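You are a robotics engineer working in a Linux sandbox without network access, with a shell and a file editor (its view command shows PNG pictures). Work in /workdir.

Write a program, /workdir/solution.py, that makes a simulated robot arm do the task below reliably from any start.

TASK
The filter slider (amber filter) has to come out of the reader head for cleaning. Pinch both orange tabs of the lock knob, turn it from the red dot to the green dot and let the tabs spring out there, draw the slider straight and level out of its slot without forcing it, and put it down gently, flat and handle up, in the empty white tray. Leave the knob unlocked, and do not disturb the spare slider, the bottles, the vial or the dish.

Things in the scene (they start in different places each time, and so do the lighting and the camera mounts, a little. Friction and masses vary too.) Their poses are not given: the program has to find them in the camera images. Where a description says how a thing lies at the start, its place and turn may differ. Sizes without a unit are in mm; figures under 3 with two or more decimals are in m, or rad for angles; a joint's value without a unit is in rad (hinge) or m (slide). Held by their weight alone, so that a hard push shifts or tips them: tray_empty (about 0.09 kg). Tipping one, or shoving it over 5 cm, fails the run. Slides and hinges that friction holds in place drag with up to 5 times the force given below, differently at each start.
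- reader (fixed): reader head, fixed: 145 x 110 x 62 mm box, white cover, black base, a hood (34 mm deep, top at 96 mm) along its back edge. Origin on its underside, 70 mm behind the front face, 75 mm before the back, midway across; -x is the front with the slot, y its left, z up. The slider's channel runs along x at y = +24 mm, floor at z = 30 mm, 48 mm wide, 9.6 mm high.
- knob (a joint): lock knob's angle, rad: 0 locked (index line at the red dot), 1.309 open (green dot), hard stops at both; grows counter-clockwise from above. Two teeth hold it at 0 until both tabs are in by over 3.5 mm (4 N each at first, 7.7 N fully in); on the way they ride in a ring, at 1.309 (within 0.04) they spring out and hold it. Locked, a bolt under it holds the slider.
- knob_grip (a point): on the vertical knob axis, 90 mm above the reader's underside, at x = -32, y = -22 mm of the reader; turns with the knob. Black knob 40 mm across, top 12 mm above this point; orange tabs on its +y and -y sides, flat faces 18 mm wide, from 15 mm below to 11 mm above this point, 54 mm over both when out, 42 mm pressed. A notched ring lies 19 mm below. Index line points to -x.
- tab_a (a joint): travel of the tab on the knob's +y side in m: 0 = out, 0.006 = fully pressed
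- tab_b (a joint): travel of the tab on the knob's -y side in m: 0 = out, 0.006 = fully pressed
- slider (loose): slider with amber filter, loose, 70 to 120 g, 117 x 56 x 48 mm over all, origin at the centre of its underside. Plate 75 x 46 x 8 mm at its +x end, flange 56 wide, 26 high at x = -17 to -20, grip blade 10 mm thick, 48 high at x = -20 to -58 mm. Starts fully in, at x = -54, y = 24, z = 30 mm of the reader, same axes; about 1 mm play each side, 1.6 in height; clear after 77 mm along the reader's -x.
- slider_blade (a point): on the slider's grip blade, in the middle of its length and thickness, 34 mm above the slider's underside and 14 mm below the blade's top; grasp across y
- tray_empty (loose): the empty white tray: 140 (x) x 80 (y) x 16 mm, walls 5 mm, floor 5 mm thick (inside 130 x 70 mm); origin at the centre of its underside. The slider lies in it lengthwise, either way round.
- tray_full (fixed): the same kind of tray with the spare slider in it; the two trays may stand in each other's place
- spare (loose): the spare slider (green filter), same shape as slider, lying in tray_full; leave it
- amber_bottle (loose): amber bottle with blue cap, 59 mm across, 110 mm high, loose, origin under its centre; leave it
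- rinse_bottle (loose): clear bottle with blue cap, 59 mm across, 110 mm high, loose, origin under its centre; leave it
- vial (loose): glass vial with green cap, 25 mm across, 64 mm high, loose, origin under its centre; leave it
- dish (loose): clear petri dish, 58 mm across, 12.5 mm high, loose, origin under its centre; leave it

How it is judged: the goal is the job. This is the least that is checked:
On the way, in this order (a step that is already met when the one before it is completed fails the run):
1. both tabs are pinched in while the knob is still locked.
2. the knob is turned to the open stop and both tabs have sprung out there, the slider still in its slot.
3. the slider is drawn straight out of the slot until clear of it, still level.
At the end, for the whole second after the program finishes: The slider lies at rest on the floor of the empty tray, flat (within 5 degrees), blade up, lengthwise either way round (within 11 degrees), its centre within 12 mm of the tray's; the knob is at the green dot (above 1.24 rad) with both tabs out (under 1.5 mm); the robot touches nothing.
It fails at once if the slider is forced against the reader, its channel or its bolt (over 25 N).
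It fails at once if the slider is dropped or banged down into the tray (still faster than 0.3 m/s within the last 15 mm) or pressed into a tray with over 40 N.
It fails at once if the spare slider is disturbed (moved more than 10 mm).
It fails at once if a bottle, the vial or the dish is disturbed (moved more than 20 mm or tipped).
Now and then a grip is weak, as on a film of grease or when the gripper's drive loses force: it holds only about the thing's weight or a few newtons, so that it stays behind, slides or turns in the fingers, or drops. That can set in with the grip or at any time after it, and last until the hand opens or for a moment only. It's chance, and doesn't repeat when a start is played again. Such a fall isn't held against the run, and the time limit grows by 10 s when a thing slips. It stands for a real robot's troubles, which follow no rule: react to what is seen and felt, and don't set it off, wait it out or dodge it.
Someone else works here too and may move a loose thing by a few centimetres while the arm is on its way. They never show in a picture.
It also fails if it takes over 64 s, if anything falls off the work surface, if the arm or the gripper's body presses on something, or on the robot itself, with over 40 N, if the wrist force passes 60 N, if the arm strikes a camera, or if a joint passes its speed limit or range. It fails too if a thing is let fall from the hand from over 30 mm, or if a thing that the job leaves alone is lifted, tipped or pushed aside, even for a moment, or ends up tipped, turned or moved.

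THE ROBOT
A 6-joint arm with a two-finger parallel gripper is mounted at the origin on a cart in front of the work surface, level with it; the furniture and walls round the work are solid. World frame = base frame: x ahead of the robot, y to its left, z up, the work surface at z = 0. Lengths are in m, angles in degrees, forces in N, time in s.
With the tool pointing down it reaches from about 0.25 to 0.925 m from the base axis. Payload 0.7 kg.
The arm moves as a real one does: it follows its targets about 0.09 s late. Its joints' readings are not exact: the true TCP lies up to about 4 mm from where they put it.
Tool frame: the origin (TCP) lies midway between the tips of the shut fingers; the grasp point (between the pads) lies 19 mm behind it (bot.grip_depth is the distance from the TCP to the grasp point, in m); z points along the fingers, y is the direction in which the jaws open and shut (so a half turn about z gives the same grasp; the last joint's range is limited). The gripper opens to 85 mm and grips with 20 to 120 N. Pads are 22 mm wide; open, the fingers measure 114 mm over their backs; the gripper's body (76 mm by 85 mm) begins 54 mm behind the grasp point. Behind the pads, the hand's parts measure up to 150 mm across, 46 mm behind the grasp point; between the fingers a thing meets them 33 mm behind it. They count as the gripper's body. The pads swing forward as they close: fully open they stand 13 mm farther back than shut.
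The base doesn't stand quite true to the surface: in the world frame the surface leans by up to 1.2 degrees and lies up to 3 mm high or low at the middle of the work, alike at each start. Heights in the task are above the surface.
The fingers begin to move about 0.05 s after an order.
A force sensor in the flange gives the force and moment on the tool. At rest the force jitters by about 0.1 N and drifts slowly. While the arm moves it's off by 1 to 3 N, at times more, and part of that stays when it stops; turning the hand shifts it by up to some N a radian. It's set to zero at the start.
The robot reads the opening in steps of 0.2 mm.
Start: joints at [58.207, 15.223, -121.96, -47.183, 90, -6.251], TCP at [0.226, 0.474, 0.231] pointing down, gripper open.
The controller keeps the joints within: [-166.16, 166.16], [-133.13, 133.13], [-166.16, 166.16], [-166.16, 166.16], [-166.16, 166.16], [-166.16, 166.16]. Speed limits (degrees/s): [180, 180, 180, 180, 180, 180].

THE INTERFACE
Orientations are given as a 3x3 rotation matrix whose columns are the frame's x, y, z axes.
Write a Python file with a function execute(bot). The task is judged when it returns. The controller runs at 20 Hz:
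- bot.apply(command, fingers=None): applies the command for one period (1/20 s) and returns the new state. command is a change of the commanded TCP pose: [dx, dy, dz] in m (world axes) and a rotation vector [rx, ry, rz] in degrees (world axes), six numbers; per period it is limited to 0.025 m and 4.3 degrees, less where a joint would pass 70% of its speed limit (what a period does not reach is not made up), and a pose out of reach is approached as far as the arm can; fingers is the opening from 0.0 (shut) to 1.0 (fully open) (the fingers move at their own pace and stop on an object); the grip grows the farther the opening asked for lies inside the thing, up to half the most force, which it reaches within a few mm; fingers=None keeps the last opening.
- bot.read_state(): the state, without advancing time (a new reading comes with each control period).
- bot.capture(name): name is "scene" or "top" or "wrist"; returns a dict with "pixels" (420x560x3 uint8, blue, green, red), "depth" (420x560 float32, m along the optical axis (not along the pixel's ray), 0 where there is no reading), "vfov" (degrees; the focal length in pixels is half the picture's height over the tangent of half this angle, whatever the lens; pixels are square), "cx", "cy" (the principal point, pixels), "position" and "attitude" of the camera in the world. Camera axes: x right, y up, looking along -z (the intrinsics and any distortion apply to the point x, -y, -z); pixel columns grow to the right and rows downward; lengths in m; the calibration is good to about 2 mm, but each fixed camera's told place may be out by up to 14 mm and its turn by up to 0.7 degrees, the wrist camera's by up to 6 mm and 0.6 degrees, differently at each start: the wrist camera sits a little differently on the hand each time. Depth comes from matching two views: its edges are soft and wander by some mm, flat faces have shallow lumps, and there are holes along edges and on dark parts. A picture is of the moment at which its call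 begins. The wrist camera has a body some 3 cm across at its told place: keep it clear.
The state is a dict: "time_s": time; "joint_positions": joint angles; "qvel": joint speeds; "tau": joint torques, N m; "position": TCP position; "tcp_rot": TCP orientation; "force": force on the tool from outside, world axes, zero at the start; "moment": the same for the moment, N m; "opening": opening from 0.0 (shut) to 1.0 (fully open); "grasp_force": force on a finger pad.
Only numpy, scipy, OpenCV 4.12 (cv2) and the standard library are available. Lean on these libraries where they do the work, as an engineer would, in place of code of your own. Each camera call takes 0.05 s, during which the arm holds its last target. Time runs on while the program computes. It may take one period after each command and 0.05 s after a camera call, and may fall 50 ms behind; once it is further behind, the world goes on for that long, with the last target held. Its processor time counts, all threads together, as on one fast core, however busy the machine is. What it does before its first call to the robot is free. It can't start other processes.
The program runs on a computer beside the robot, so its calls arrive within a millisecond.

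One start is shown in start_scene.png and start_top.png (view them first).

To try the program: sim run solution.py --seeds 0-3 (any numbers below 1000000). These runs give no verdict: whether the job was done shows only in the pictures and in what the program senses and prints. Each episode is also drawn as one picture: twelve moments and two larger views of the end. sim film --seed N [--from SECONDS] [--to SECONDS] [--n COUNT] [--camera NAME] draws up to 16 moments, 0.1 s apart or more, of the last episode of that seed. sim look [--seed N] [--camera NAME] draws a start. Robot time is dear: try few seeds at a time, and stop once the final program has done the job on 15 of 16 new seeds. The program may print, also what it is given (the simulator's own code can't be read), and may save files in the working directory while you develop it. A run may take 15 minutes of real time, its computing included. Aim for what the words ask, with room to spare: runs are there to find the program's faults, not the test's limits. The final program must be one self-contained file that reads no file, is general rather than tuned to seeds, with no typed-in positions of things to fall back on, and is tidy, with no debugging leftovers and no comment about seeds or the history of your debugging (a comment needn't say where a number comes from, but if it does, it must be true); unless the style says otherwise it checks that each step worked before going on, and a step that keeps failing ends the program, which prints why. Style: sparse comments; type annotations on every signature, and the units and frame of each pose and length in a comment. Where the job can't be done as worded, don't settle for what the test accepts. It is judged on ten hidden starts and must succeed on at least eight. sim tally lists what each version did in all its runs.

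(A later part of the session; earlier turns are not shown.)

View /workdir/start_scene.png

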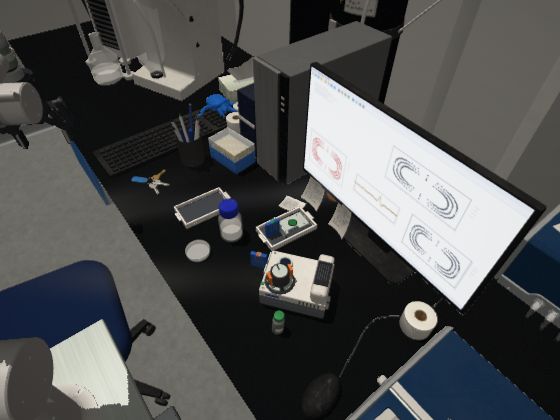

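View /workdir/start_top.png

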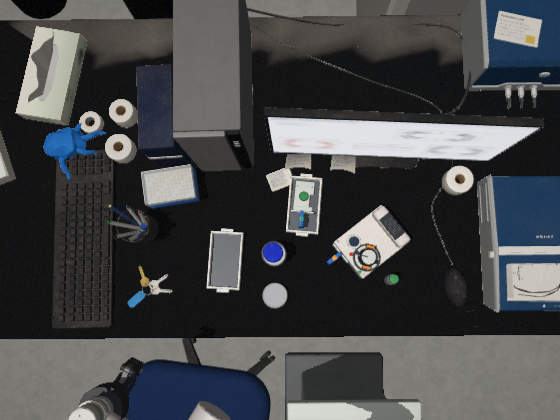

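```bash
cd /workdir && sim tally | tail -40; wc -l solution.py; sed -n 1,330p solution.py
```

```bash
cd /workdir && sed -n '331,$p' solution.py
```

```text
versions 1-8: 49 runs
version 9, dev.py: 4 runs, on seeds 15,19,22-23; peak wrist force 27 N, highest fall 36 mm, largest shift of a thing to be left alone 2 mm
version 10, dev.py: 4 runs, on seeds 0,9,19,25; peak wrist force 26 N, highest fall 15 mm, largest shift of a thing to be left alone 0 mm
version 11, dev.py: 3 runs, on seeds 0,18-19; peak wrist force 42 N, highest fall 9 mm, largest shift of a thing to be left alone 6 mm
version 12, solution.py: 8 runs, on seeds 100-107; peak wrist force 27 N, highest fall 1 mm, largest shift of a thing to be left alone 9 mm
version 13, dev.py: 1 runs, on seeds 105; peak wrist force 17 N, highest fall 0 mm, largest shift of a thing to be left alone 0 mm
version 14, dev.py: 3 runs, on seeds 1,14,105; peak wrist force 24 N, highest fall 0 mm, largest shift of a thing to be left alone 0 mm
version 15, dev.py: 6 runs, on seeds 105,200,202,204,208,215; peak wrist force 24 N, highest fall 0 mm, largest shift of a thing to be left alone 26 mm
version 16, dev.py: 1 runs, on seeds 105; peak wrist force 17 N, highest fall 0 mm, largest shift of a thing to be left alone 0 mm
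version 17, solution.py: 16 runs, on seeds 200-215; peak wrist force 27 N, highest fall 0 mm, largest shift of a thing to be left alone 27 mm
version 18, dev.py: 8 runs, on seeds 6,18,21,23,202,204,208,215; peak wrist force 26 N, highest fall 0 mm, largest shift of a thing to be left alone 5 mm
version 19, solution.py: 16 runs, on seeds 300-315; peak wrist force 31 N, highest fall 7 mm, largest shift of a thing to be left alone 0 mm
version 20, solution.py as it stands: 16 runs, on seeds 400-415; peak wrist force 27 N, highest fall 0 mm, largest shift of a thing to be left alone 0 mm
1245 solution.py
"""Unlock the reader head, draw its filter slider and lay it in the empty tray.

Units are m, rad, N, N m and s unless a comment says otherwise. A pose is a 4x4 matrix that takes
the named thing's frame to the world frame, unless a comment names another frame.
"""
from __future__ import annotations

from copy import copy
from functools import cached_property
from itertools import permutations, product
from typing import Any, Callable

import cv2
import numpy as np
from numpy.typing import ArrayLike
from scipy import ndimage
from scipy.optimize import least_squares
from scipy.spatial.transform import Rotation

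Array = np.ndarray

PERIOD = 0.05  # s
STROKE = 0.085  # m between the open pads
JOINT_LIMITS = np.array([166.16, 133.13, 166.16, 166.16, 166.16, 166.16])  # degrees
POINT_DOWN = np.diag([1.0, -1.0, -1.0, 1.0])  # tool pose in an upright frame with the same x axis
WRIST = np.array([0.0, 0.0, -0.216])  # the fifth joint: tool frame, m
LEAST_REACH = 0.385  # m from the base axis to the wrist; nearer, the arm folds up tightly
# The hand shut on the blade, as boxes in the tool frame: half x, half y, start behind the TCP, m.
HAND_PARTS = ((0.0115, 0.019, 0.0), (0.0135, 0.039, 0.045), (0.0135, 0.048, 0.056), (0.0195, 0.020, 0.058),
              (0.0135, 0.056, 0.066), (0.0135, 0.064, 0.075), (0.038, 0.043, 0.073))
FIRM_GRIP = 28.0  # N on a pad
BUMP = 15.0  # N on the tool

# Reader frame, m and rad.
READER_BOX = np.array([[-0.070, -0.055, 0.0], [0.075, 0.055, 0.062]])  # low and high corner
COVER_TOP = 0.062
KNOB_GRIP = np.array([-0.032, -0.022, 0.090])
KNOB_LOCKED_YAW = np.radians(-50.0)
KNOB_OPEN = 1.309
SLIDER_HOME = np.array([-0.054, 0.024, 0.030])
SLOT_HOLDS = 0.058  # drawn no farther than this, the slider stays in the slot when let go
SLIDER_CLEAR = 0.077
DRAW_LENGTH = SLIDER_CLEAR + 0.003
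TIGHT_DRAW_LENGTH = SLIDER_CLEAR + 0.0015  # when something stands right behind

# Knob frame (origin at the grip point), m.
KNOB_TOP = 0.0125
CAP_RADIUS = 0.0166
TAB_TOP = 0.011
TABS_OUT = 0.054
TABS_IN = 0.042

# Slider frame, m.
SLIDER_HALF = np.array([0.0585, 0.028])
SLIDER_TIP = np.array([0.0585, 0.0, 0.0])
FLANGE_BACK = -0.020
BLADE_THICKNESS = 0.010
BLADE_LENGTH = 0.038
BLADE_TOP = np.array([-0.039, 0.0, 0.048])
DEEP_GRIP = np.array([-0.036, 0.0, 0.017])  # TCP for the surest hold
HIGH_GRIP = np.array([-0.034, 0.0, 0.027])  # TCP that keeps the hand farther from a bottle
TIP_GRIP = np.array([-0.032, 0.0, 0.036])  # TCP that lifts the finger links over a bottle's cap
LEANS = (0.0, 0.14, 0.28, 0.40)  # rad that the hand may lean back to keep its camera off the furniture
FILTER = np.array([0.022, 0.0, 0.0085])
FILTER_RADIUS = 0.010

# Tray frame, m.
TRAY_HALF = np.array([0.070, 0.040])
TRAY_WALL = 0.005
TRAY_FLOOR = 0.005
TRAY_RIM = 0.016
TRAY_STANDOFF = 0.012  # the slider hovers this far back, so that the tray's far end shows

# Heights above the work surface or above a thing, m.
HEADROOM = 0.015
HOVER = TRAY_RIM + HEADROOM  # the carried slider's underside
SKIM = TRAY_RIM + 0.009  # the same at the tray
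TALL = 0.070  # safe heights over this are those of a vial, a bottle or more
WALL = 0.160  # and over this, those of furniture
LOOK_HEIGHT = 0.140  # the TCP of the empty hand, clear of the bottles


class StepFailed(Exception):
    """A step of the job could not be done."""


# ---------------------------------------------------------------- geometry

def twist(values: ArrayLike) -> Array:
    """Pose from a shift (m) and a rotation vector (rad), in the frame it is multiplied onto."""
    pose = np.eye(4)
    pose[:3, :3] = Rotation.from_rotvec(values[3:]).as_matrix()
    pose[:3, 3] = values[:3]
    return pose


def frame(place: ArrayLike = (0.0, 0.0, 0.0), yaw: float = 0.0) -> Array:
    """Pose at `place` (m), turned about z by `yaw` (rad), in the frame it is multiplied onto."""
    return twist(np.r_[place, 0.0, 0.0, yaw])


def offset(base: Array, pose: Array) -> Array:
    """Shift (m) and rotation vector (rad) of `pose` in the frame of `base`."""
    relative = np.linalg.inv(base) @ pose
    return np.r_[relative[:3, 3], Rotation.from_matrix(relative[:3, :3]).as_rotvec()]


def to_world(pose: Array, points: Array) -> Array:
    """Points (m) from the frame of `pose` to the world."""
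    return points @ pose[:3, :3].T + pose[:3, 3]


def to_local(pose: Array, points: Array) -> Array:
    """Points (m) from the world to the frame of `pose`."""
    return (points - pose[:3, 3]) @ pose[:3, :3]


def yaw_in(base: Array, pose: Array) -> float:
    """Heading (rad) of the x axis of `pose` in the frame of `base`."""
    return float(np.arctan2(pose[:3, 0] @ base[:3, 1], pose[:3, 0] @ base[:3, 0]))


def tilt_in(base: Array, pose: Array) -> float:
    """Angle (rad) between the z axes of two world poses."""
    return float(np.arccos(np.clip(base[:3, 2] @ pose[:3, 2], -1.0, 1.0)))


def laid_on(plane: Array, pose: Array, height: float = 0.0) -> Array:
    """World `pose` made level with the xy plane of the world pose `plane`, `height` (m) above it."""
    x, y, _ = to_local(plane, pose[:3, 3])
    return plane @ frame((x, y, height), yaw_in(plane, pose))


def grid(half_x: float, half_y: float, cell: float, height: float) -> Array:
    """Level lattice of points (m) about a frame's origin; rows run along x, columns along y."""
    xs, ys = (np.linspace(-half, half, 2 * round(half / cell) + 1) for half in (half_x, half_y))
    return np.stack(np.broadcast_arrays(xs[:, None], ys[None, :], height), axis=-1)


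# ---------------------------------------------------------------- perception

class View:
    """One picture; `correction` (world to world) takes the camera's told pose to its true one."""

    def __init__(self, shot: dict[str, Any], correction: Array) -> None:
        told = frame(shot["position"])
        told[:3, :3] = shot["attitude"]
        self.pose = correction @ told @ POINT_DOWN  # camera in the world: x right, y down, z ahead
        self.depth = shot["depth"]  # m along the camera's z
        self.centre = np.array([shot["cx"], shot["cy"]])  # pixels
        self.focal = self.depth.shape[0] / 2 / np.tan(np.radians(shot["vfov"]) / 2)  # pixels
        self.grey = cv2.cvtColor(shot["pixels"], cv2.COLOR_BGR2GRAY).astype(np.float32)
        hsv = cv2.cvtColor(shot["pixels"], cv2.COLOR_BGR2HSV)
        self.orange = cv2.inRange(hsv, (6, 90, 55), (30, 255, 255)) > 0
        self.blue = cv2.inRange(hsv, (95, 110, 40), (122, 255, 255)) > 0

    @cached_property
    def points(self) -> Array:
        """World point (m) of every pixel, NaN where there is no depth."""
        rows, cols = np.indices(self.depth.shape, dtype=np.float32)
        z = np.where(self.depth > 0, self.depth, np.float32(np.nan))
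        cx, cy, focal = np.float32([*self.centre, self.focal])
        return cv2.transform(cv2.merge([(cols - cx) * z / focal, (rows - cy) * z / focal, z]), self.pose[:3])

    @cached_property
    def nearest(self) -> Array:
        """Least depth (m) around each pixel."""
        return cv2.erode(np.where(self.depth > 0, self.depth, np.float32(9.0)), np.ones((7, 7), np.uint8))

    def points_in(self, pose: Array) -> Array:
        """Point (m) of every pixel in the frame of `pose`."""
        return cv2.transform(self.points, np.linalg.inv(pose)[:3])

    def sample(self, image: Array, points: Array) -> Array:
        """Values of `image` where the world `points` (m) appear, NaN outside the picture."""
        local = to_local(self.pose, points)
        pixels = local[..., :2] / np.maximum(local[..., 2:], 1e-3) * self.focal + self.centre
        values = cv2.remap(image.astype(np.float32), pixels.astype(np.float32).reshape(len(points), -1, 2),
                           None, cv2.INTER_LINEAR, borderValue=np.nan)
        return values.reshape(points.shape[:-1])

    def sees(self, points: Array, slack: float = 0.018) -> Array:
        """Which world `points` (m) have nothing more than `slack` (m) in front of them."""
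        return self.sample(self.nearest, points) > to_local(self.pose, points)[..., 2] - slack

    def on_plane(self, pixel: Array, plane: Array, height: float) -> Array:
        """Where a pixel's ray is `height` above the world pose `plane`, in that frame, m."""
        camera = np.linalg.inv(plane) @ self.pose
        ray = camera[:3, :3] @ np.r_[(pixel - self.centre) / self.focal, 1.0]
        return camera[:3, 3] + ray * (height - camera[2, 3]) / ray[2]


def top_view(shot: dict[str, Any], correction: Array) -> View:
    """View with each depth hole given the nearest depth around it, so that no thing looks smaller than it is."""
    view = View(shot, correction)
    view.depth = np.where(view.depth > 0, view.depth, view.nearest)
    return view


def find_surface(view: View) -> Array:
    """World pose of the work surface, with its origin under the robot's base."""
    points = view.points[::4, ::4]
    points = points[np.abs(points[..., 2]) < 0.035]
    if len(points) < 100:
        raise StepFailed("the work surface is not in view")
    terms = np.c_[points[:, :2], np.ones(len(points))]
    error = np.abs(points[:, 2] - np.percentile(points[:, 2], 35))
    for _ in range(8):
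        keep = error <= 3.5 * np.percentile(error, 35)
        slope = np.linalg.lstsq(terms[keep], points[keep, 2], rcond=None)[0]
        error = np.abs(terms @ slope - points[:, 2])
    return twist((0.0, 0.0, slope[2], slope[1], -slope[0], 0.0))


def line_edge(start: ArrayLike, end: ArrayLike, darker: ArrayLike) -> Array:
    """Edge samples, each a point (m) and the direction to the darker side, in the model's frame."""
    points = np.linspace(start, end, int(np.linalg.norm(np.subtract(end, start)) / 0.002))
    return np.c_[points, np.tile(darker, (len(points), 1))]


def edge_errors(change: Array, terms: Array, seen: Array) -> Array:
    """Misfit (m) of the edges after a `change` of x, y (m) and yaw (rad) in the model's frame."""
    return np.r_[terms @ change - seen, 0.05 * change[:2]]


def fit_edges(view: View, pose: Array, edges: Array) -> tuple[Array, Array, Array]:
    """Slide and turn a world `pose` onto the picture's edges; also which edges match and which are in sight."""
    for reach in (0.006, 0.003, 0.002):  # m searched to either side
        steps, pitch = np.linspace(-reach, reach, 41, retstep=True)
        across = to_world(pose, edges[:, None, :3] + edges[:, None, 3:] * steps[:, None])
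        fall = -np.nan_to_num(ndimage.gaussian_filter1d(view.sample(view.grey, across), 0.0005 / pitch, order=1))
        seen = steps[fall.argmax(axis=1)]
        in_sight = view.sees(across[:, 20])
        found = in_sight & (fall.max(axis=1) / pitch > 8000.0) & (np.abs(seen) < reach)
        if found.sum() < 20:
            return pose, np.zeros_like(found), in_sight
        x, y, _, nx, ny, _ = edges[found].T
        terms = np.c_[nx, ny, x * ny - y * nx]
        change = least_squares(edge_errors, np.zeros(3), args=(terms, seen[found]),
                               loss="soft_l1", f_scale=0.0005, x_scale="jac", gtol=None, ftol=1e-4).x
        pose = pose @ frame((change[0], change[1], 0.0), change[2])
        found[found] = np.abs(terms @ change - seen[found]) < 0.001
    return pose, found, in_sight


def spot_reader(view: View) -> Array:
    """Rough world pose of the locked reader: two orange tabs with the cover and the blade in place."""
    surface = find_surface(view)
    _, _, stats, centres = cv2.connectedComponentsWithStats(view.orange.astype(np.uint8))
    tabs = [view.on_plane(centre, surface, KNOB_GRIP[2] + 0.008)
            for centre in centres[1:][stats[1:, cv2.CC_STAT_AREA] >= 8]]
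    cover = grid(0.012, 0.044, 0.004, COVER_TOP) + (0.018, 0.0, 0.0)  # reader frame, m
    blade = grid(0.020, 0.016, 0.002, 0.0) + SLIDER_HOME + BLADE_TOP
    like_cover = (np.abs(view.points_in(surface)[..., 2] - COVER_TOP) < 0.015) & (view.grey > 70)
    best, best_score = None, 1.1
    for left, right in permutations(tabs, 2):
        across = left - right
        if not 0.038 < np.linalg.norm(across) < 0.058:
            continue
        yaw = np.arctan2(-across[0], across[1]) - KNOB_LOCKED_YAW
        reader = laid_on(surface, surface @ frame((left + right) / 2, yaw) @ frame(-KNOB_GRIP))
        score = np.mean(view.sample(like_cover, to_world(reader, cover)) > 0.5)
        score += min(1.0, 8.0 * np.mean(view.sample(view.blue, to_world(reader, blade)) > 0.5))
        if score > best_score:
            best, best_score = reader, score
    if best is None:
        raise StepFailed("the reader is not to be seen")
    return best


def measure_reader(view: View) -> Array:
    """World pose of the locked reader in a wrist view, from the cover's sides and the knob's cap."""
    turn = np.linspace(0.0, 2 * np.pi, 60, endpoint=False)
    outward = np.c_[np.cos(turn), np.sin(turn), np.zeros_like(turn)]
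    y, z = READER_BOX[1, 1], COVER_TOP - 0.001  # reader frame, m
    edges = np.vstack([np.c_[KNOB_GRIP + (0.0, 0.0, KNOB_TOP) + CAP_RADIUS * outward, outward],
                       line_edge((-0.062, y, z), (0.034, y, z), (0, 1, 0)),
                       line_edge((-0.010, -y, z), (0.034, -y, z), (0, -1, 0))])
    reader, matched, _ = fit_edges(view, spot_reader(view), edges)
    if matched.mean() < 0.6:
        raise StepFailed("the reader's outline does not match the wrist picture")
    return reader


def knob_pose(reader: Array, angle: float) -> Array:
    """World pose of the knob's grip point at `angle` (rad from locked)."""
    return reader @ frame(KNOB_GRIP, KNOB_LOCKED_YAW + angle)


def measure_knob(view: View, reader: Array) -> tuple[float, float]:
    """The knob's angle (rad from locked) and the width over its tabs (m), seen from above."""
    angles = np.radians(np.arange(-30.0, 105.0, 0.5))
    index = np.linspace((-0.006, 0.0, KNOB_TOP), (-0.013, 0.0, KNOB_TOP), 12)  # knob frame, m
    light = np.log(view.sample(view.grey, np.array([to_world(knob_pose(reader, a), index) for a in angles])) + 10)
    line = ndimage.black_tophat(light, size=(61, 1)).mean(axis=1)
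    angle = angles[ndimage.gaussian_filter1d(line, 6).argmax()]
    strip = grid(0.005, 0.034, 0.0002, TAB_TOP)  # knob frame, m
    orange = view.sample(view.orange, to_world(knob_pose(reader, angle), strip)).mean(axis=0) > 0.5
    return float(angle), float(np.ptp(strip[0, orange, 1])) if orange.any() else 0.0


def find_blade(view: View, slider: Array) -> Array | None:
    """World point (m) in the middle of the blade's top, with the slider at or behind the world pose given."""
    top = slider @ frame(BLADE_TOP)
    coloured = cv2.morphologyEx((view.blue | view.orange).astype(np.uint8), cv2.MORPH_OPEN, np.ones((3, 3), np.uint8))
    rows, cols = np.nonzero(coloured)
    rays = np.c_[(np.c_[cols, rows] - view.centre) / view.focal, np.ones(len(rows))]
    camera = np.linalg.inv(top) @ view.pose
    x, y, z = to_world(camera, rays * view.nearest[rows, cols, None]).T  # frame of `top`, m
    near = (x > -0.115) & (x < 0.025) & (np.abs(y) < 0.012) & (z > -0.015) & (z < 0.008)
    coloured[rows[~near], cols[~near]] = 0
    blobs = cv2.connectedComponents(cv2.dilate(coloured, np.ones((5, 5), np.uint8)))[1][rows, cols]
    near &= np.bincount(blobs, near)[blobs] > 50
    if near.sum() < 100:
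        return None
    height = np.nanpercentile(to_local(top, view.points[rows[near], cols[near]])[:, 2], 75)
    rays = rays[near] @ camera[:3, :3].T
    x, y, _ = (camera[:3, 3] + rays * (height - camera[2, 3]) / rays[:, 2:]).T
    rear = np.percentile(x, 1)
    return to_world(top, np.array([rear + BLADE_LENGTH / 2, np.median(y[x < rear + 0.006]), height]))


def find_filters(view: View) -> list[tuple[Array, Array]]:
    """World centre (m) and upward normal of each filter-sized amber disc that lies in a flat plate."""
    count, labels, stats, centres = cv2.connectedComponentsWithStats(view.orange.astype(np.uint8))
    discs = []
    for blob in range(1, count):
        left, top, width, height, area = stats[blob]
        if area < 60:
            continue
```

```text
        window = np.s_[max(top - height, 0):top + 2 * height, max(left - width, 0):left + 2 * width]
        valid = view.depth[window] > 0
        points, amber = view.points[window][valid], labels[window][valid] == blob
        if amber.sum() < 40:
            continue
        distance = np.linalg.norm(points - np.median(points[amber], axis=0), axis=1)
        spread = np.sqrt(np.linalg.eigvalsh(np.cov(points[amber].T))[1:])  # half the radius for a whole disc
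        if np.any(np.abs(2 * spread / FILTER_RADIUS - 1) > 0.2):
            continue
        around = points[(distance > 0.012) & (distance < 0.028) & (view.grey[window][valid] > 60) & ~amber]
        flat = points[distance < 0.014]
        for _ in range(3):
            middle = flat.mean(axis=0)
            normal = np.linalg.eigh(np.cov(flat.T))[1][:, 0]
            flat = around[np.abs((around - middle) @ normal) < 0.002]
            if len(flat) < amber.sum():
                break
        else:
            eye = view.pose[:3, 3]
            ray = view.pose[:3, :3] @ np.r_[(centres[blob] - view.centre) / view.focal, 1.0]
            discs.append((eye + ray * ((middle - eye) @ normal) / (ray @ normal), -normal * np.sign(ray @ normal)))
    return discs


def slider_pose(centre: Array, up: Array, ahead: Array) -> Array:
    """World pose of the slider from its filter's world centre (m) and its z and rough x directions."""
    pose = frame(centre)
    pose[:3, :3] = Rotation.align_vectors([up, ahead], [(0, 0, 1), (1, 0, 0)], [np.inf, 1.0])[0].as_matrix()
    return pose @ frame(-FILTER)


def find_loose_slider(view: View) -> Array | None:
    """World pose of the slider where it lies free, from its filter and the top of its blade."""
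    coloured = view.points[view.blue | view.orange]
    for centre, up in find_filters(view):
        rise = (coloured - centre) @ up
        spokes = coloured - centre - rise[:, None] * up
        on_blade = np.abs(rise - (BLADE_TOP - FILTER)[2]) < 0.004
        on_blade &= np.abs(np.linalg.norm(spokes, axis=1) - (FILTER - BLADE_TOP)[0]) < 0.020
        if on_blade.sum() > 40:
            return slider_pose(centre, up, -np.median(spokes[on_blade], axis=0))
    return None


def find_held_slider(view: View, tool: Array) -> Array | None:
    """World pose of the slider between the pads of the tool at the world pose `tool`."""
    for centre, up in find_filters(view):
        local = to_local(tool, centre)
        if abs(local[1]) < 0.012 and np.linalg.norm(local) < 0.090:
            return slider_pose(centre, up, np.cross(up, tool[:3, 1]))
    return None


def spot_tray(view: View, around: Array, reach: ArrayLike, empty: bool) -> tuple[Array, float]:
    """Rough world pose and score of the best tray rim within `reach` (x, y in m) of the pose `around`."""
    cell, radius = 0.0025, 0.090  # m
    lattice = grid(reach[0] + radius, reach[1] + radius, cell, TRAY_RIM - 0.002)
    world = to_world(around, lattice)
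    seen = view.sees(world).astype(np.float32)
    light = np.log(np.nan_to_num(view.sample(view.grey, world)) * seen + 20)
    thin = cv2.morphologyEx(light, cv2.MORPH_TOPHAT, cv2.getStructuringElement(cv2.MORPH_ELLIPSE, (7, 7)))
    ridge = np.clip(thin / 0.2 - 0.5, 0, 1) * (light > np.log(90))
    evidence = 1.5 * ridge - 0.5 * seen  # a hidden stretch of rim counts neither for nor against
    contents = ridge + 10 * np.nan_to_num(view.sample(view.blue, world)) if empty else 0.5 * ridge
    outside = (np.abs(grid(radius, radius, cell, 0.0)[..., :2]) - TRAY_HALF).max(axis=-1)
    rim = np.exp(-((outside + TRAY_WALL / 2) / cell) ** 2).astype(np.float32)
    floor = (outside < -0.012).astype(np.float32)
    middle = len(rim) // 2
    best, best_score = around, -np.inf
    for degrees in range(-90, 90, 3):
        turn = cv2.getRotationMatrix2D((middle, middle), degrees, 1.0)
        on_rim, on_floor = (cv2.matchTemplate(image, cv2.warpAffine(part / part.sum(), turn, part.shape), cv2.TM_CCORR)
                            for image, part in ((evidence, rim), (contents, floor)))
        _, score, _, (col, row) = cv2.minMaxLoc(on_rim - on_floor)
        if score > best_score:
            x, y, _ = lattice[row + middle, col + middle]
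            best, best_score = around @ frame((x, y, 0.0), np.radians(degrees)), score
    return best, best_score


def measure_tray(view: View, rough: Array) -> tuple[Array, float]:
    """World pose of the tray near the world pose `rough` in a wrist view; also how sure that is, 0 to 1."""
    rough = laid_on(find_surface(view), rough)
    raised = copy(view)  # flat bright things, such as paper next to the rim, are blacked out
    raised.grey = np.where(view.points_in(rough)[..., 2] < TRAY_FLOOR + 0.002, 0, view.grey)
    tray, _ = spot_tray(raised, rough, (0.06, 0.06), empty=False)
    camera = to_local(tray, view.pose[:3, 3])
    edges = []
    for out in np.array([[1.0, 0, 0], [-1.0, 0, 0], [0, 1.0, 0], [0, -1.0, 0]]):
        outer = np.abs(out[:2]) @ TRAY_HALF  # tray frame, m
        along = np.r_[np.abs(out[1::-1]) * (TRAY_HALF - 0.008), 0.0]
        # A wall that faces the camera ends at its foot, one that faces away at its top.
        faces_camera = camera @ out > outer
        outline = out * outer + (0, 0, 0.0 if faces_camera else TRAY_RIM)
        inline = out * (outer - TRAY_WALL) + (0, 0, TRAY_RIM if faces_camera else TRAY_FLOOR)
        edges += [line_edge(outline - along, outline + along, out), line_edge(inline - along, inline + along, -out)]
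    edges = np.vstack(edges)
    tray, matched, in_sight = fit_edges(view, tray, edges)
    on_ends, on_sides = np.abs(edges[matched, 3:5]).sum(axis=0)
    return tray, float(min(on_ends / 20, on_sides / 50, matched.sum() / max(in_sight.sum(), 1)))


def calibrate(tools: list[Array], readers: list[Array]) -> tuple[Array, Array]:
    """The wrist camera's mounting error (tool frame) and the reader's world pose that fit all sightings."""
    def errors(values: Array) -> Array:
        mount, reader = twist(values[:6]), readers[-1] @ twist(values[6:])
        misses = [offset(reader, tool @ mount @ np.linalg.inv(tool) @ seen) for tool, seen in zip(tools, readers)]
        return np.r_[np.ravel(misses / np.repeat([0.0002, 0.0005], 3)), values[:6] / np.repeat([0.004, 0.007], 3)]

    best = least_squares(errors, np.zeros(12), method="lm").x
    return twist(best[:6]), readers[-1] @ twist(best[6:])


# ---------------------------------------------------------------- planning

def cramp(wrists: Array) -> Array:
    """How much (m) nearer the base axis these wrist points (world, m) are than suits the arm."""
    return np.maximum(LEAST_REACH - np.linalg.norm(wrists[..., :2], axis=-1), 0.0)


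def blade_grip(point: Array, lean: float) -> Array:
    """Tool pose in the slider frame, with the TCP at `point` (m) and the hand leaning back by `lean` (rad)."""
    return twist(np.r_[point, 0.0, -lean, 0.0]) @ POINT_DOWN


def things_before(view: View, reader: Array) -> Array:
    """Points (m, frame of the slider at home) on the things that stand in front of the reader (world pose)."""
    points = view.points_in(reader @ frame(SLIDER_HOME))[view.depth - view.nearest < 0.006]
    x, y, z = points.T
    is_blade = (x > -SLIDER_HALF[0] - 0.006) & (np.abs(y) < BLADE_THICKNESS + 0.002)
    return points[(x < FLANGE_BACK - 0.006) & (x > -0.22) & (np.abs(y) < 0.09) & (z > -0.008) & (z < 0.09) & ~is_blade]


def draw_room(things: Array, grip: Array, length: float) -> float:
    """Least gap (m, negative for overlap) between `things` and what slider and hand sweep in a draw of `length` (m).

    `things` (m) and the tool pose `grip` are in the frame of the slider at home.
    """
    strays = 8  # points that may be noise
    if len(things) <= strays:
        return np.inf
    gaps = [np.maximum.reduce([back - length - things[:, 0], np.abs(things[:, 1]) - half_y, -things[:, 2]])
            for back, half_y in ((-SLIDER_HALF[0], BLADE_THICKNESS / 2), (FLANGE_BACK, SLIDER_HALF[1]))]
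    for travel in np.linspace(0.0, length, 7):
        x, y, z = to_local(grip, things + (travel, 0.0, 0.0)).T
        gaps += [np.maximum.reduce([np.abs(x) - half_x, np.abs(y) - half_y, z + start])
                 for half_x, half_y, start in HAND_PARTS]
    return float(np.partition(np.min(gaps, axis=0), strays)[strays])


class Terrain:
    """Least safe height (m) over each cell of the work surface, in the frame of the world pose `surface`."""

    CELL = 0.0025  # m
    HALF = 0.9  # m from the robot's base to the map's border
    MARGINS = 6  # cells of sideways room
    SOLE = grid(*SLIDER_HALF, 0.015, 0.0).reshape(-1, 3)  # slider frame, m

    def __init__(self, views: list[View], parked: Array, surface: Array, reader: Array, slider: Array) -> None:
        """Map all but the arm and the slider; the poses are in the world frame.

        In the first view the tool is at `parked`, in any later one it holds the `slider`.
        """
        self.surface = surface
        size = 2 * round(self.HALF / self.CELL) + 1
        heights = np.full((size, size), -1.0, np.float32)
        for view in views:
            points = view.points_in(surface)
            z = cv2.medianBlur(points[..., 2].copy(), 3)
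            use = (z > -0.02) & (points[..., 2] > -0.02)
            low, places = ndimage.maximum_filter(z, 15) < 0.130, view.points[..., :2]
            if view is views[0]:
                reach = parked[:2, 3]  # base to tool: world, m
                along = np.clip(places @ reach / (reach @ reach), 0.0, 1.0)
                use &= low | (np.linalg.norm(places - along[..., None] * reach, axis=-1) > 0.200)
            else:
                use &= low & (np.linalg.norm(places - slider[:2, 3], axis=-1) > 0.095)
            # Depth misses low and thin things: trays and the dish are bright, a slider's blade is blue.
            z = np.maximum.reduce([z, (view.grey > 150) * TRAY_RIM, view.blue * (TRAY_FLOOR + BLADE_TOP[2])])
            np.maximum.at(heights, self.cells(points[use]), z[use].astype(np.float32))
        table = cv2.morphologyEx((heights >= 0).astype(np.uint8), cv2.MORPH_CLOSE, np.ones((17, 17), np.uint8))
        self.brink = cv2.erode(table, np.ones((29, 29), np.uint8)) == 0  # off the surface or near its edge
        heights = cv2.dilate(heights, self.disc(2))
        self.paint(heights, reader, READER_BOX[0] - 0.018, READER_BOX[1] + 0.018, 0.0)
        self.paint(heights, reader, SLIDER_HOME + BLADE_TOP - (0.036, 0.022, 0), SLIDER_HOME + (0, 0.022, 0), 0.0)
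        self.paint(heights, reader, *READER_BOX, COVER_TOP)
        self.paint(heights, reader, READER_BOX[0] + (0.008, 0, 0), READER_BOX[1], KNOB_GRIP[2] + KNOB_TOP)
        safe = np.where(heights > 0.012, heights + HEADROOM, 0.0).astype(np.float32)
        self.safe = np.stack([cv2.dilate(safe, self.disc(cells)) for cells in range(self.MARGINS + 1)])

    @staticmethod
    def disc(cells: int) -> Array:
        return cv2.getStructuringElement(cv2.MORPH_ELLIPSE, (2 * cells + 1, 2 * cells + 1))

    def cells(self, points: Array) -> tuple[Array, Array]:
        """Map rows and columns of `points` (surface frame, m)."""
        index = np.rint((np.clip(points[..., :2], -self.HALF, self.HALF) + self.HALF) / self.CELL).astype(np.int32)
        return index[..., 0], index[..., 1]

    def paint(self, heights: Array, pose: Array, low: Array, high: Array, height: float) -> None:
        """Set a rectangle, given by two corners (m) in the frame of the world `pose`, to `height` (m)."""
        corners = np.array([[low[0], low[1], 0], [high[0], low[1], 0], [high[0], high[1], 0], [low[0], high[1], 0]])
        rows, cols = self.cells(to_local(self.surface, to_world(pose, corners)))
        cv2.fillConvexPoly(heights, np.c_[cols, rows], float(height))

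    @staticmethod
    def hand(tool: Array) -> Array:
        """Points (m) under the pads, finger links, body and camera, in the frame that the pose `tool` is given in."""
        parts = [grid(half_x + 0.001, half_y + 0.004, 0.02, -start) for half_x, half_y, start in HAND_PARTS]
        parts.append(grid(0.017, 0.017, 0.02, -0.132) + (0.070, 0.014, 0.0))
        return to_world(tool, np.vstack([part.reshape(-1, 3) for part in parts]))

    def clears(self, tool: Array, things_over: float, margin: int = MARGINS) -> bool:
        """Whether the hand at the world pose `tool` is `margin` cells from all that is higher than a height (m)."""
        points = to_local(self.surface, self.hand(tool))
        under = self.safe[margin][self.cells(points)]
        return not np.any(under > np.maximum(points[:, 2], things_over))

    def blocks(self, tool: Array) -> bool:
        """Whether the hand at the world pose `tool` would be well inside a thing."""
        points = to_local(self.surface, self.hand(tool))
        return bool(np.any(cv2.erode(self.safe[0], self.disc(2))[self.cells(points)] - HEADROOM > points[:, 2] + 0.003))

    def route(self, start: Array, goal: Array, grip: Array, helds: list[Array]) -> list[Array]:
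        """World tool poses that carry the slider on a low, uncrowded curve between two world poses of it.

        `grip` is the tool's pose in the slider frame as first taken. `helds` are the poses that the slider
        may have in the tool frame, its present one first.
        """
        soles = [to_world(grip @ held, self.SOLE) for held in helds]
        body = np.vstack([*soles, self.hand(grip), to_world(grip, WRIST)]).astype(np.float32)
        cruise, centre = max(HOVER, -soles[0][:, 2].min()), len(self.SOLE) // 2
        first, last = (to_local(self.surface, pose[:3, 3]) * (1, 1, 0) for pose in (start, goal))
        turn, span = yaw_in(start, goal), np.linalg.norm(last - first)
        t = np.linspace(0.0, 1.0, int((span + 0.05 * abs(turn)) / 0.008) + 3)
        side = np.cross((0.0, 0.0, 1.0), last - first)
        room = np.minimum(np.minimum(t, 1 - t) * span / (2 * self.CELL), self.MARGINS).astype(int)[:, None]
        hurried = len(helds) > 1 or span < 0.06
        routes = []
        for swing in (0.0,) if hurried else (0.0, -0.4, 0.4, -0.9):  # rad off the even turn, midway
            yaws = yaw_in(self.surface, start) + turn * t + swing * np.sin(np.pi * t) ** 2
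            turned = body @ Rotation.from_rotvec(np.outer(yaws, (0, 0, 1))).as_matrix().transpose(0, 2, 1)
            for early, late in product((-0.4, 0.0, 0.4) if hurried else np.linspace(-0.75, 0.75, 7), repeat=2):
                bulge = 3 * t * (1 - t) * (early * (1 - t) + late * t)
                path = first + np.outer(t, last - first) + np.outer(bulge, side)
                rows, cols = self.cells(path[:, None] + turned)
                under = self.safe[room, rows, cols]
                cost = np.linalg.norm(np.diff(path, axis=0), axis=1).sum() + 0.05 * abs(swing)
                need = np.max(under - body[:, 2], axis=1, where=under > 0, initial=cruise)
                path[:, 2] = np.minimum(np.maximum.accumulate(need), np.maximum.accumulate(need[::-1])[::-1])
                cost += 3.0 * (need.max() + path[:, 2].mean()) + 0.5 * np.mean(under[:, :len(self.SOLE)] > 0)
< truncated lines 252-622 >
...False
            left = SLOT_HOLDS - self.travel(arm.target @ held)
            if left < 0.001:
                break
            if not self.pull(min(left, stage)):
                return False
        return self.draw_clear(held, stage)

    def draw_clear(self, gripped: Array, stage: float) -> bool:
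        """Finish the draw in stages (m), by sight of the filter; `gripped` is the slider's first pose, tool frame."""
        arm, levelled = self.arm, False
        for _ in range(7):
            held = self.held_slider()
            if held is None:
                return False
            slider = arm.pose @ held
            left, sags = self.draw_length - self.travel(slider), tilt_in(self.reader, slider) > 0.045
            out_of_slot = self.lowest(slider, self.reader) < SLIDER_HOME[2] - 0.003 and slider[2, 0] < -0.045
            if left < 0.0006 or out_of_slot:
                return True
            stays_behind = self.travel(arm.pose @ gripped) - self.travel(slider) > 0.007
            if left > 0.008 and (stays_behind or (sags and levelled) or not arm.grips(BLADE_THICKNESS)):
                print("The slider slips in the fingers at the mouth of its slot.")
                return False
            if left > 0.008 and sags:
                level = self.reader @ frame(SLIDER_HOME - (self.travel(slider), 0.0, 0.0))
                levelled = True
                arm.move(level @ np.linalg.inv(slider) @ arm.target, speed=0.02, stop=arm.bumped)
            elif not self.pull(min(left, stage)):
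                return False
            arm.hold(0.15)
        return False

    def held_slider(self, last: Array | None = None) -> Array | None:
        """The slider's pose in the tool frame, or None if the hand has lost it.

        The `last` pose (tool frame) stands if the filter is out of sight but the grip is firm.
        """
        if self.arm.opening < BLADE_THICKNESS / 2:
            return None
        for _ in range(2):
            slider = find_held_slider(self.arm.look(), self.arm.pose)
            if slider is not None:
                return np.linalg.inv(self.arm.pose) @ slider
        return last if self.arm.grips(BLADE_THICKNESS) else None

    def carry(self, terrain: Terrain, site: Array, held: Array, loose: bool) -> bool:
        """Bring the slider (`held`, tool frame) over the world pose `site`; False if it slips or bumps.

        A `loose` slider's slipping is no reason to stop again; high up, it is given room to swing down.
        """
        arm, next_look = self.arm, 0.0

        def in_trouble() -> bool:
            nonlocal next_look
            if arm.bumped() or not (loose or arm.grips(BLADE_THICKNESS)):
                return True
            if arm.state["time_s"] < next_look:
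                return False
            next_look = arm.state["time_s"] + 0.28
            now = self.held_slider(held)
            return now is None or (not loose and np.linalg.norm(offset(held, now)[:3]) > 0.005)

        pinch = frame((0.0, 0.0, -self.pinch_depth))  # tool frame
        helds = [pinch @ twist((0, 0, 0, 0, -swing, 0)) @ np.linalg.inv(pinch) @ held
                 for swing in ((0.0, 0.35, 0.7) if loose and self.high_up() else (0.0,))]
        route = terrain.route(self.carried, site, self.grip, helds)
        arrived = arm.move(*route, speed=0.22, stop=in_trouble)
        if arm.bumped():
            arm.halt()
        arm.hold(0.2 if arrived else 0.1)
        return arrived

    @property
    def carried(self) -> Array:
        """Commanded world pose of the slider, had it not slipped."""
        return self.arm.target @ np.linalg.inv(self.grip)

    def high_up(self) -> bool:
        return self.lowest(self.carried, self.surface) > 2 * HOVER

    def glide_over(self, site: Array) -> bool:
        """Move the slider over the world pose `site` at its present height; False if it bumps."""
        level = site @ frame((0.0, 0.0, to_local(site, self.carried[:3, 3])[2]))
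        return self.arm.feel_way(level @ self.grip, 0.08, self.arm.bumped)

    def sink(self, depth: float, speed: float, stop: Callable[[], bool]) -> bool:
        """Go `depth` (m) towards the surface at `speed` (m/s); False if `stop` ended it."""
        return self.arm.feel_way(frame(-depth * self.surface[:3, 2]) @ self.arm.target, speed, stop)

    @property
    def pinch_depth(self) -> float:
        """How far (m) behind the TCP the middle of the patch lies that the pads hold."""
        return (BLADE_TOP[2] - self.grip[2, 3]) / 2

    def descend_to_skim(self) -> None:
        """Sink until the slider is just above a tray's rim, where it hides least of it."""
        held = self.held_slider()
        excess = 0.0 if held is None else self.lowest(self.arm.target @ held, self.surface) - SKIM
        if excess > 0.003:
            self.sink(excess, 0.1, self.arm.bumped)
            self.arm.hold(0.2)

    @staticmethod
    def lowest(slider: Array, base: Array) -> float:
        """Height (m) of the lower end of the slider's underside in the frame of `base`; both are world poses."""
        return float(to_local(base, to_world(slider, np.array([SLIDER_TIP, -SLIDER_TIP])))[:, 2].min())

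    def deliver(self) -> None:
        """Set the held slider down in the tray or, if it needs a new grip, close by."""
        arm, slips, before = self.arm, 0, np.linalg.inv(self.grip)
        views = [self.overview, top_view(arm.bot.capture("top"), self.top_correction)]
        terrain = Terrain(views, self.parked, self.surface, self.reader, arm.pose @ before)
        for _ in range(10):
            held = self.held_slider(before)
            if held is None:
                print("The slider has dropped from the fingers.")
                return
            if tilt_in(before, held) > 0.05 or np.linalg.norm(offset(before, held)[:3]) > 0.005:
                print("The slider has shifted in the fingers.")
                slips, before = slips + 1, held
            loose = slips > 1 or not arm.grips(BLADE_THICKNESS)
            unsafe = loose or np.linalg.norm(to_world(self.grip @ held, FILTER) - FILTER) > 0.012
            spot = self.spot_for_new_grip(terrain, unsafe)
            if spot is not None:
                if np.linalg.norm(offset(spot, self.carried)[:2]) < 0.025 or self.carry(terrain, spot, held, loose):
                    self.glide_over(spot)
                    self.descend_to_skim()
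                    self.lower(spot, held, anyhow=True)
                    return
            elif self.carry(terrain, terrain.threshold(self.tray, self.grip), held, loose):
                self.descend_to_skim()
                if self.tray_is_below() and self.enter_tray(held):
                    return
        raise StepFailed("the slider could not be brought down in the tray")

    def spot_for_new_grip(self, terrain: Terrain, unsafe: bool) -> Array | None:
        """World pose at which to put the slider down on the way, if its grip is `unsafe` or unfit for the tray."""
        below = laid_on(self.surface, self.carried)
        fit = terrain.clears(self.tray @ self.grip, WALL, margin=0)
        if fit and not unsafe:
            return None
        if not unsafe:
            print("The hand must lean farther back to reach the tray.")
        grips = [self.grip] if unsafe else [self.grip, self.grip_for([self.tray])]
        spot = terrain.resting_spot(below, grips, roomy=self.high_up() or not unsafe)
        if not fit and (spot is None or not terrain.clears(self.tray @ self.grip_for([self.tray]), WALL, margin=0)):
            raise StepFailed("the hand cannot reach the tray without striking its camera")
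        if spot is None or not fit:
            return spot
        to_spot, to_tray = (np.linalg.norm(offset(below, site)[:2]) for site in (spot, self.tray))
        return spot if to_spot < to_tray - 0.020 else None

    def tray_is_below(self) -> bool:
        """Update the tray's world pose from the hover; True if it is well seen and about where it was expected."""
        tray, sureness = measure_tray(self.arm.look(), self.tray)
        if sureness < 0.3:
            top = top_view(self.arm.bot.capture("top"), self.top_correction)
            from_above, score = spot_tray(top, self.tray, (0.06, 0.06), empty=False)
            tray = from_above if score > 0.1 else tray
        moved = np.linalg.norm(offset(self.tray, tray)[:2])
        self.tray = tray
        return sureness > 0.5 and moved < 0.008

    def enter_tray(self, held: Array) -> bool:
        """Lower the slider (`held`, tool frame) into the tray; False, after backing out, if it meets something."""
        outside = self.arm.target  # tool pose, world
        if self.lower(self.tray @ frame((0.0, 0.0, TRAY_FLOOR)), held, anyhow=False):
            return True
        print("The slider met something on its way into the tray.")
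        self.arm.rise(outside[2, 3])
        self.arm.move(outside, speed=0.1)
        return False

    def lower(self, site: Array, held: Array, anyhow: bool) -> bool:
        """Lower the slider (`held`, tool frame) until it rests at the world pose `site`.

        If something is in the way, the result is False, unless it may rest on that `anyhow`.
        """
        arm = self.arm
        arm.tare()
        for _ in range(8):
            held = self.held_slider(held)
            if held is None:
                return True
            slider = arm.pose @ held
            height, droop = self.lowest(slider, site), offset(site, slider)[4]
            if height > 0.006:
                miss = (to_world(self.grip @ held, SLIDER_TIP) - SLIDER_TIP)[0] + FILTER[2] * np.sin(droop)
                if not (self.glide_over(site @ frame((-miss, 0.0, 0.0))) or anyhow):
                    return False
                if not self.sink(height - 0.003, 0.05, arm.touched):
                    held = self.held_slider(held)
                    height = 0.0 if held is None else self.lowest(arm.pose @ held, site)
                    if height > 0.006 and not anyhow:
                        return False
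                    site = site @ frame((0.0, 0.0, height))
            elif droop > 0.06:
                self.lay_flat(slider, site)
            else:
                self.sink(0.010, 0.012, arm.touched)
                return True
            arm.hold(0.15)
        return True

    def lay_flat(self, slider: Array, site: Array) -> None:
        """Swing a drooping slider down about its tip until level with `site` (world poses), in a light grip."""
        arm = self.arm
        pinch = to_world(arm.pose, np.array([0.0, 0.0, -self.pinch_depth]))  # world, m
        flat = laid_on(site, slider @ frame(SLIDER_TIP)) @ frame(-SLIDER_TIP)
        shift = to_world(flat, to_local(slider, pinch)) - pinch
        arm.gap = BLADE_THICKNESS - 0.001
        if not arm.move(frame(shift) @ arm.target, speed=0.05, stop=arm.bumped):
            arm.halt()

    def find_slider(self) -> tuple[Array, bool, View]:
        """Look round the place where the hand let go: the slider's world pose, whether it is in the slot, the view."""
        below = laid_on(self.surface, self.arm.target)
        for back, height in ((0.035, LOOK_HEIGHT), (0.070, 0.230), (0.140, 0.230)):  # m
            view = self.look_from(below @ frame((-back, 0.0, height)))
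            slider = self.slider_in_slot(view)
            if slider is not None:
                return slider, True, view
            slider = find_loose_slider(view)
            if slider is None:
                slider = self.hidden_slider(view)
                if slider is None:
                    continue
                return slider, False, view
            if tilt_in(self.surface, slider) > 0.5:
                raise StepFailed("the slider has fallen so that its blade cannot be gripped from above")
            if height > LOOK_HEIGHT or np.linalg.norm(offset(below, slider @ self.grip)[:2]) > 0.025:
                view = self.look_from(laid_on(self.surface, slider) @ frame((-0.070, 0.0, LOOK_HEIGHT)))
                closer = find_loose_slider(view)
                slider = slider if closer is None else closer
            return slider, False, view
        raise StepFailed("the slider is lost from sight or has fallen over")

    def hidden_slider(self, view: View) -> Array | None:
        """World pose of the slider, by its blade alone, if it lies in the tray with its filter out of sight."""
        placed = self.tray @ frame((0.0, 0.0, TRAY_FLOOR))
        blade = find_blade(view, placed)
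        if blade is None or view.sees(to_world(placed, grid(FILTER_RADIUS, FILTER_RADIUS, 0.01, 0.0) + FILTER)).all():
            return None
        return placed @ frame(to_local(placed, blade) - BLADE_TOP)

    def lies_in_tray(self, slider: Array, view: View) -> bool:
        """Whether the slider, at the world pose given, lies flat and lengthwise on the tray's floor."""
        tray, sureness = measure_tray(view, self.tray)
        if sureness > 0.5:
            self.tray = tray
        x, y, z = to_local(self.tray, slider[:3, 3])  # tray frame, m
        return (np.hypot(x, y) < 0.010 and abs(z - TRAY_FLOOR) < 0.003 and tilt_in(self.tray, slider) < 0.06
                and abs(np.sin(yaw_in(self.tray, slider))) < 0.16)

    def lift_out(self) -> None:
        """Lift the gripped slider off what it lies on, and draw it back from under any furniture."""
        self.arm.move(frame((0.0, 0.0, 0.020)) @ self.arm.target, speed=0.06)
        below = laid_on(self.surface, self.carried)
        if self.first_terrain.overhangs(below):
            self.glide_over(self.first_terrain.threshold(below, self.grip))

    def transfer(self) -> None:
        arm = self.arm
        slider, in_slot = self.reader @ frame(SLIDER_HOME), True
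        for _ in range(6):
            if arm.grasp(slider @ self.grip, BLADE_THICKNESS, BLADE_THICKNESS, lead=0.0025 if in_slot else 0.0):
                if not in_slot:
                    self.lift_out()
                if not in_slot or self.draw(slider):
                    self.deliver()
            arm.release(BLADE_THICKNESS + 0.012)
            slider, in_slot, view = self.find_slider()
            if in_slot:
                continue
            if self.lies_in_tray(slider, view):
                return
            self.grip = self.choose_grip([slider])
            if self.first_terrain.blocks(slider @ self.grip):
                raise StepFailed("the slider lies where the hand cannot reach it without pushing something aside")
        raise StepFailed("the slider is not in the tray after six tries")


def execute(bot: Any) -> None:
    cv2.setNumThreads(1)
    try:
        job = Job(bot)
        job.unlock()
        job.plan_draw()
        job.transfer()
    except StepFailed as reason:
        print(f"Stopped: {reason}.")
    else:
        print("Done: the knob is latched open and the slider lies in the tray.")
```

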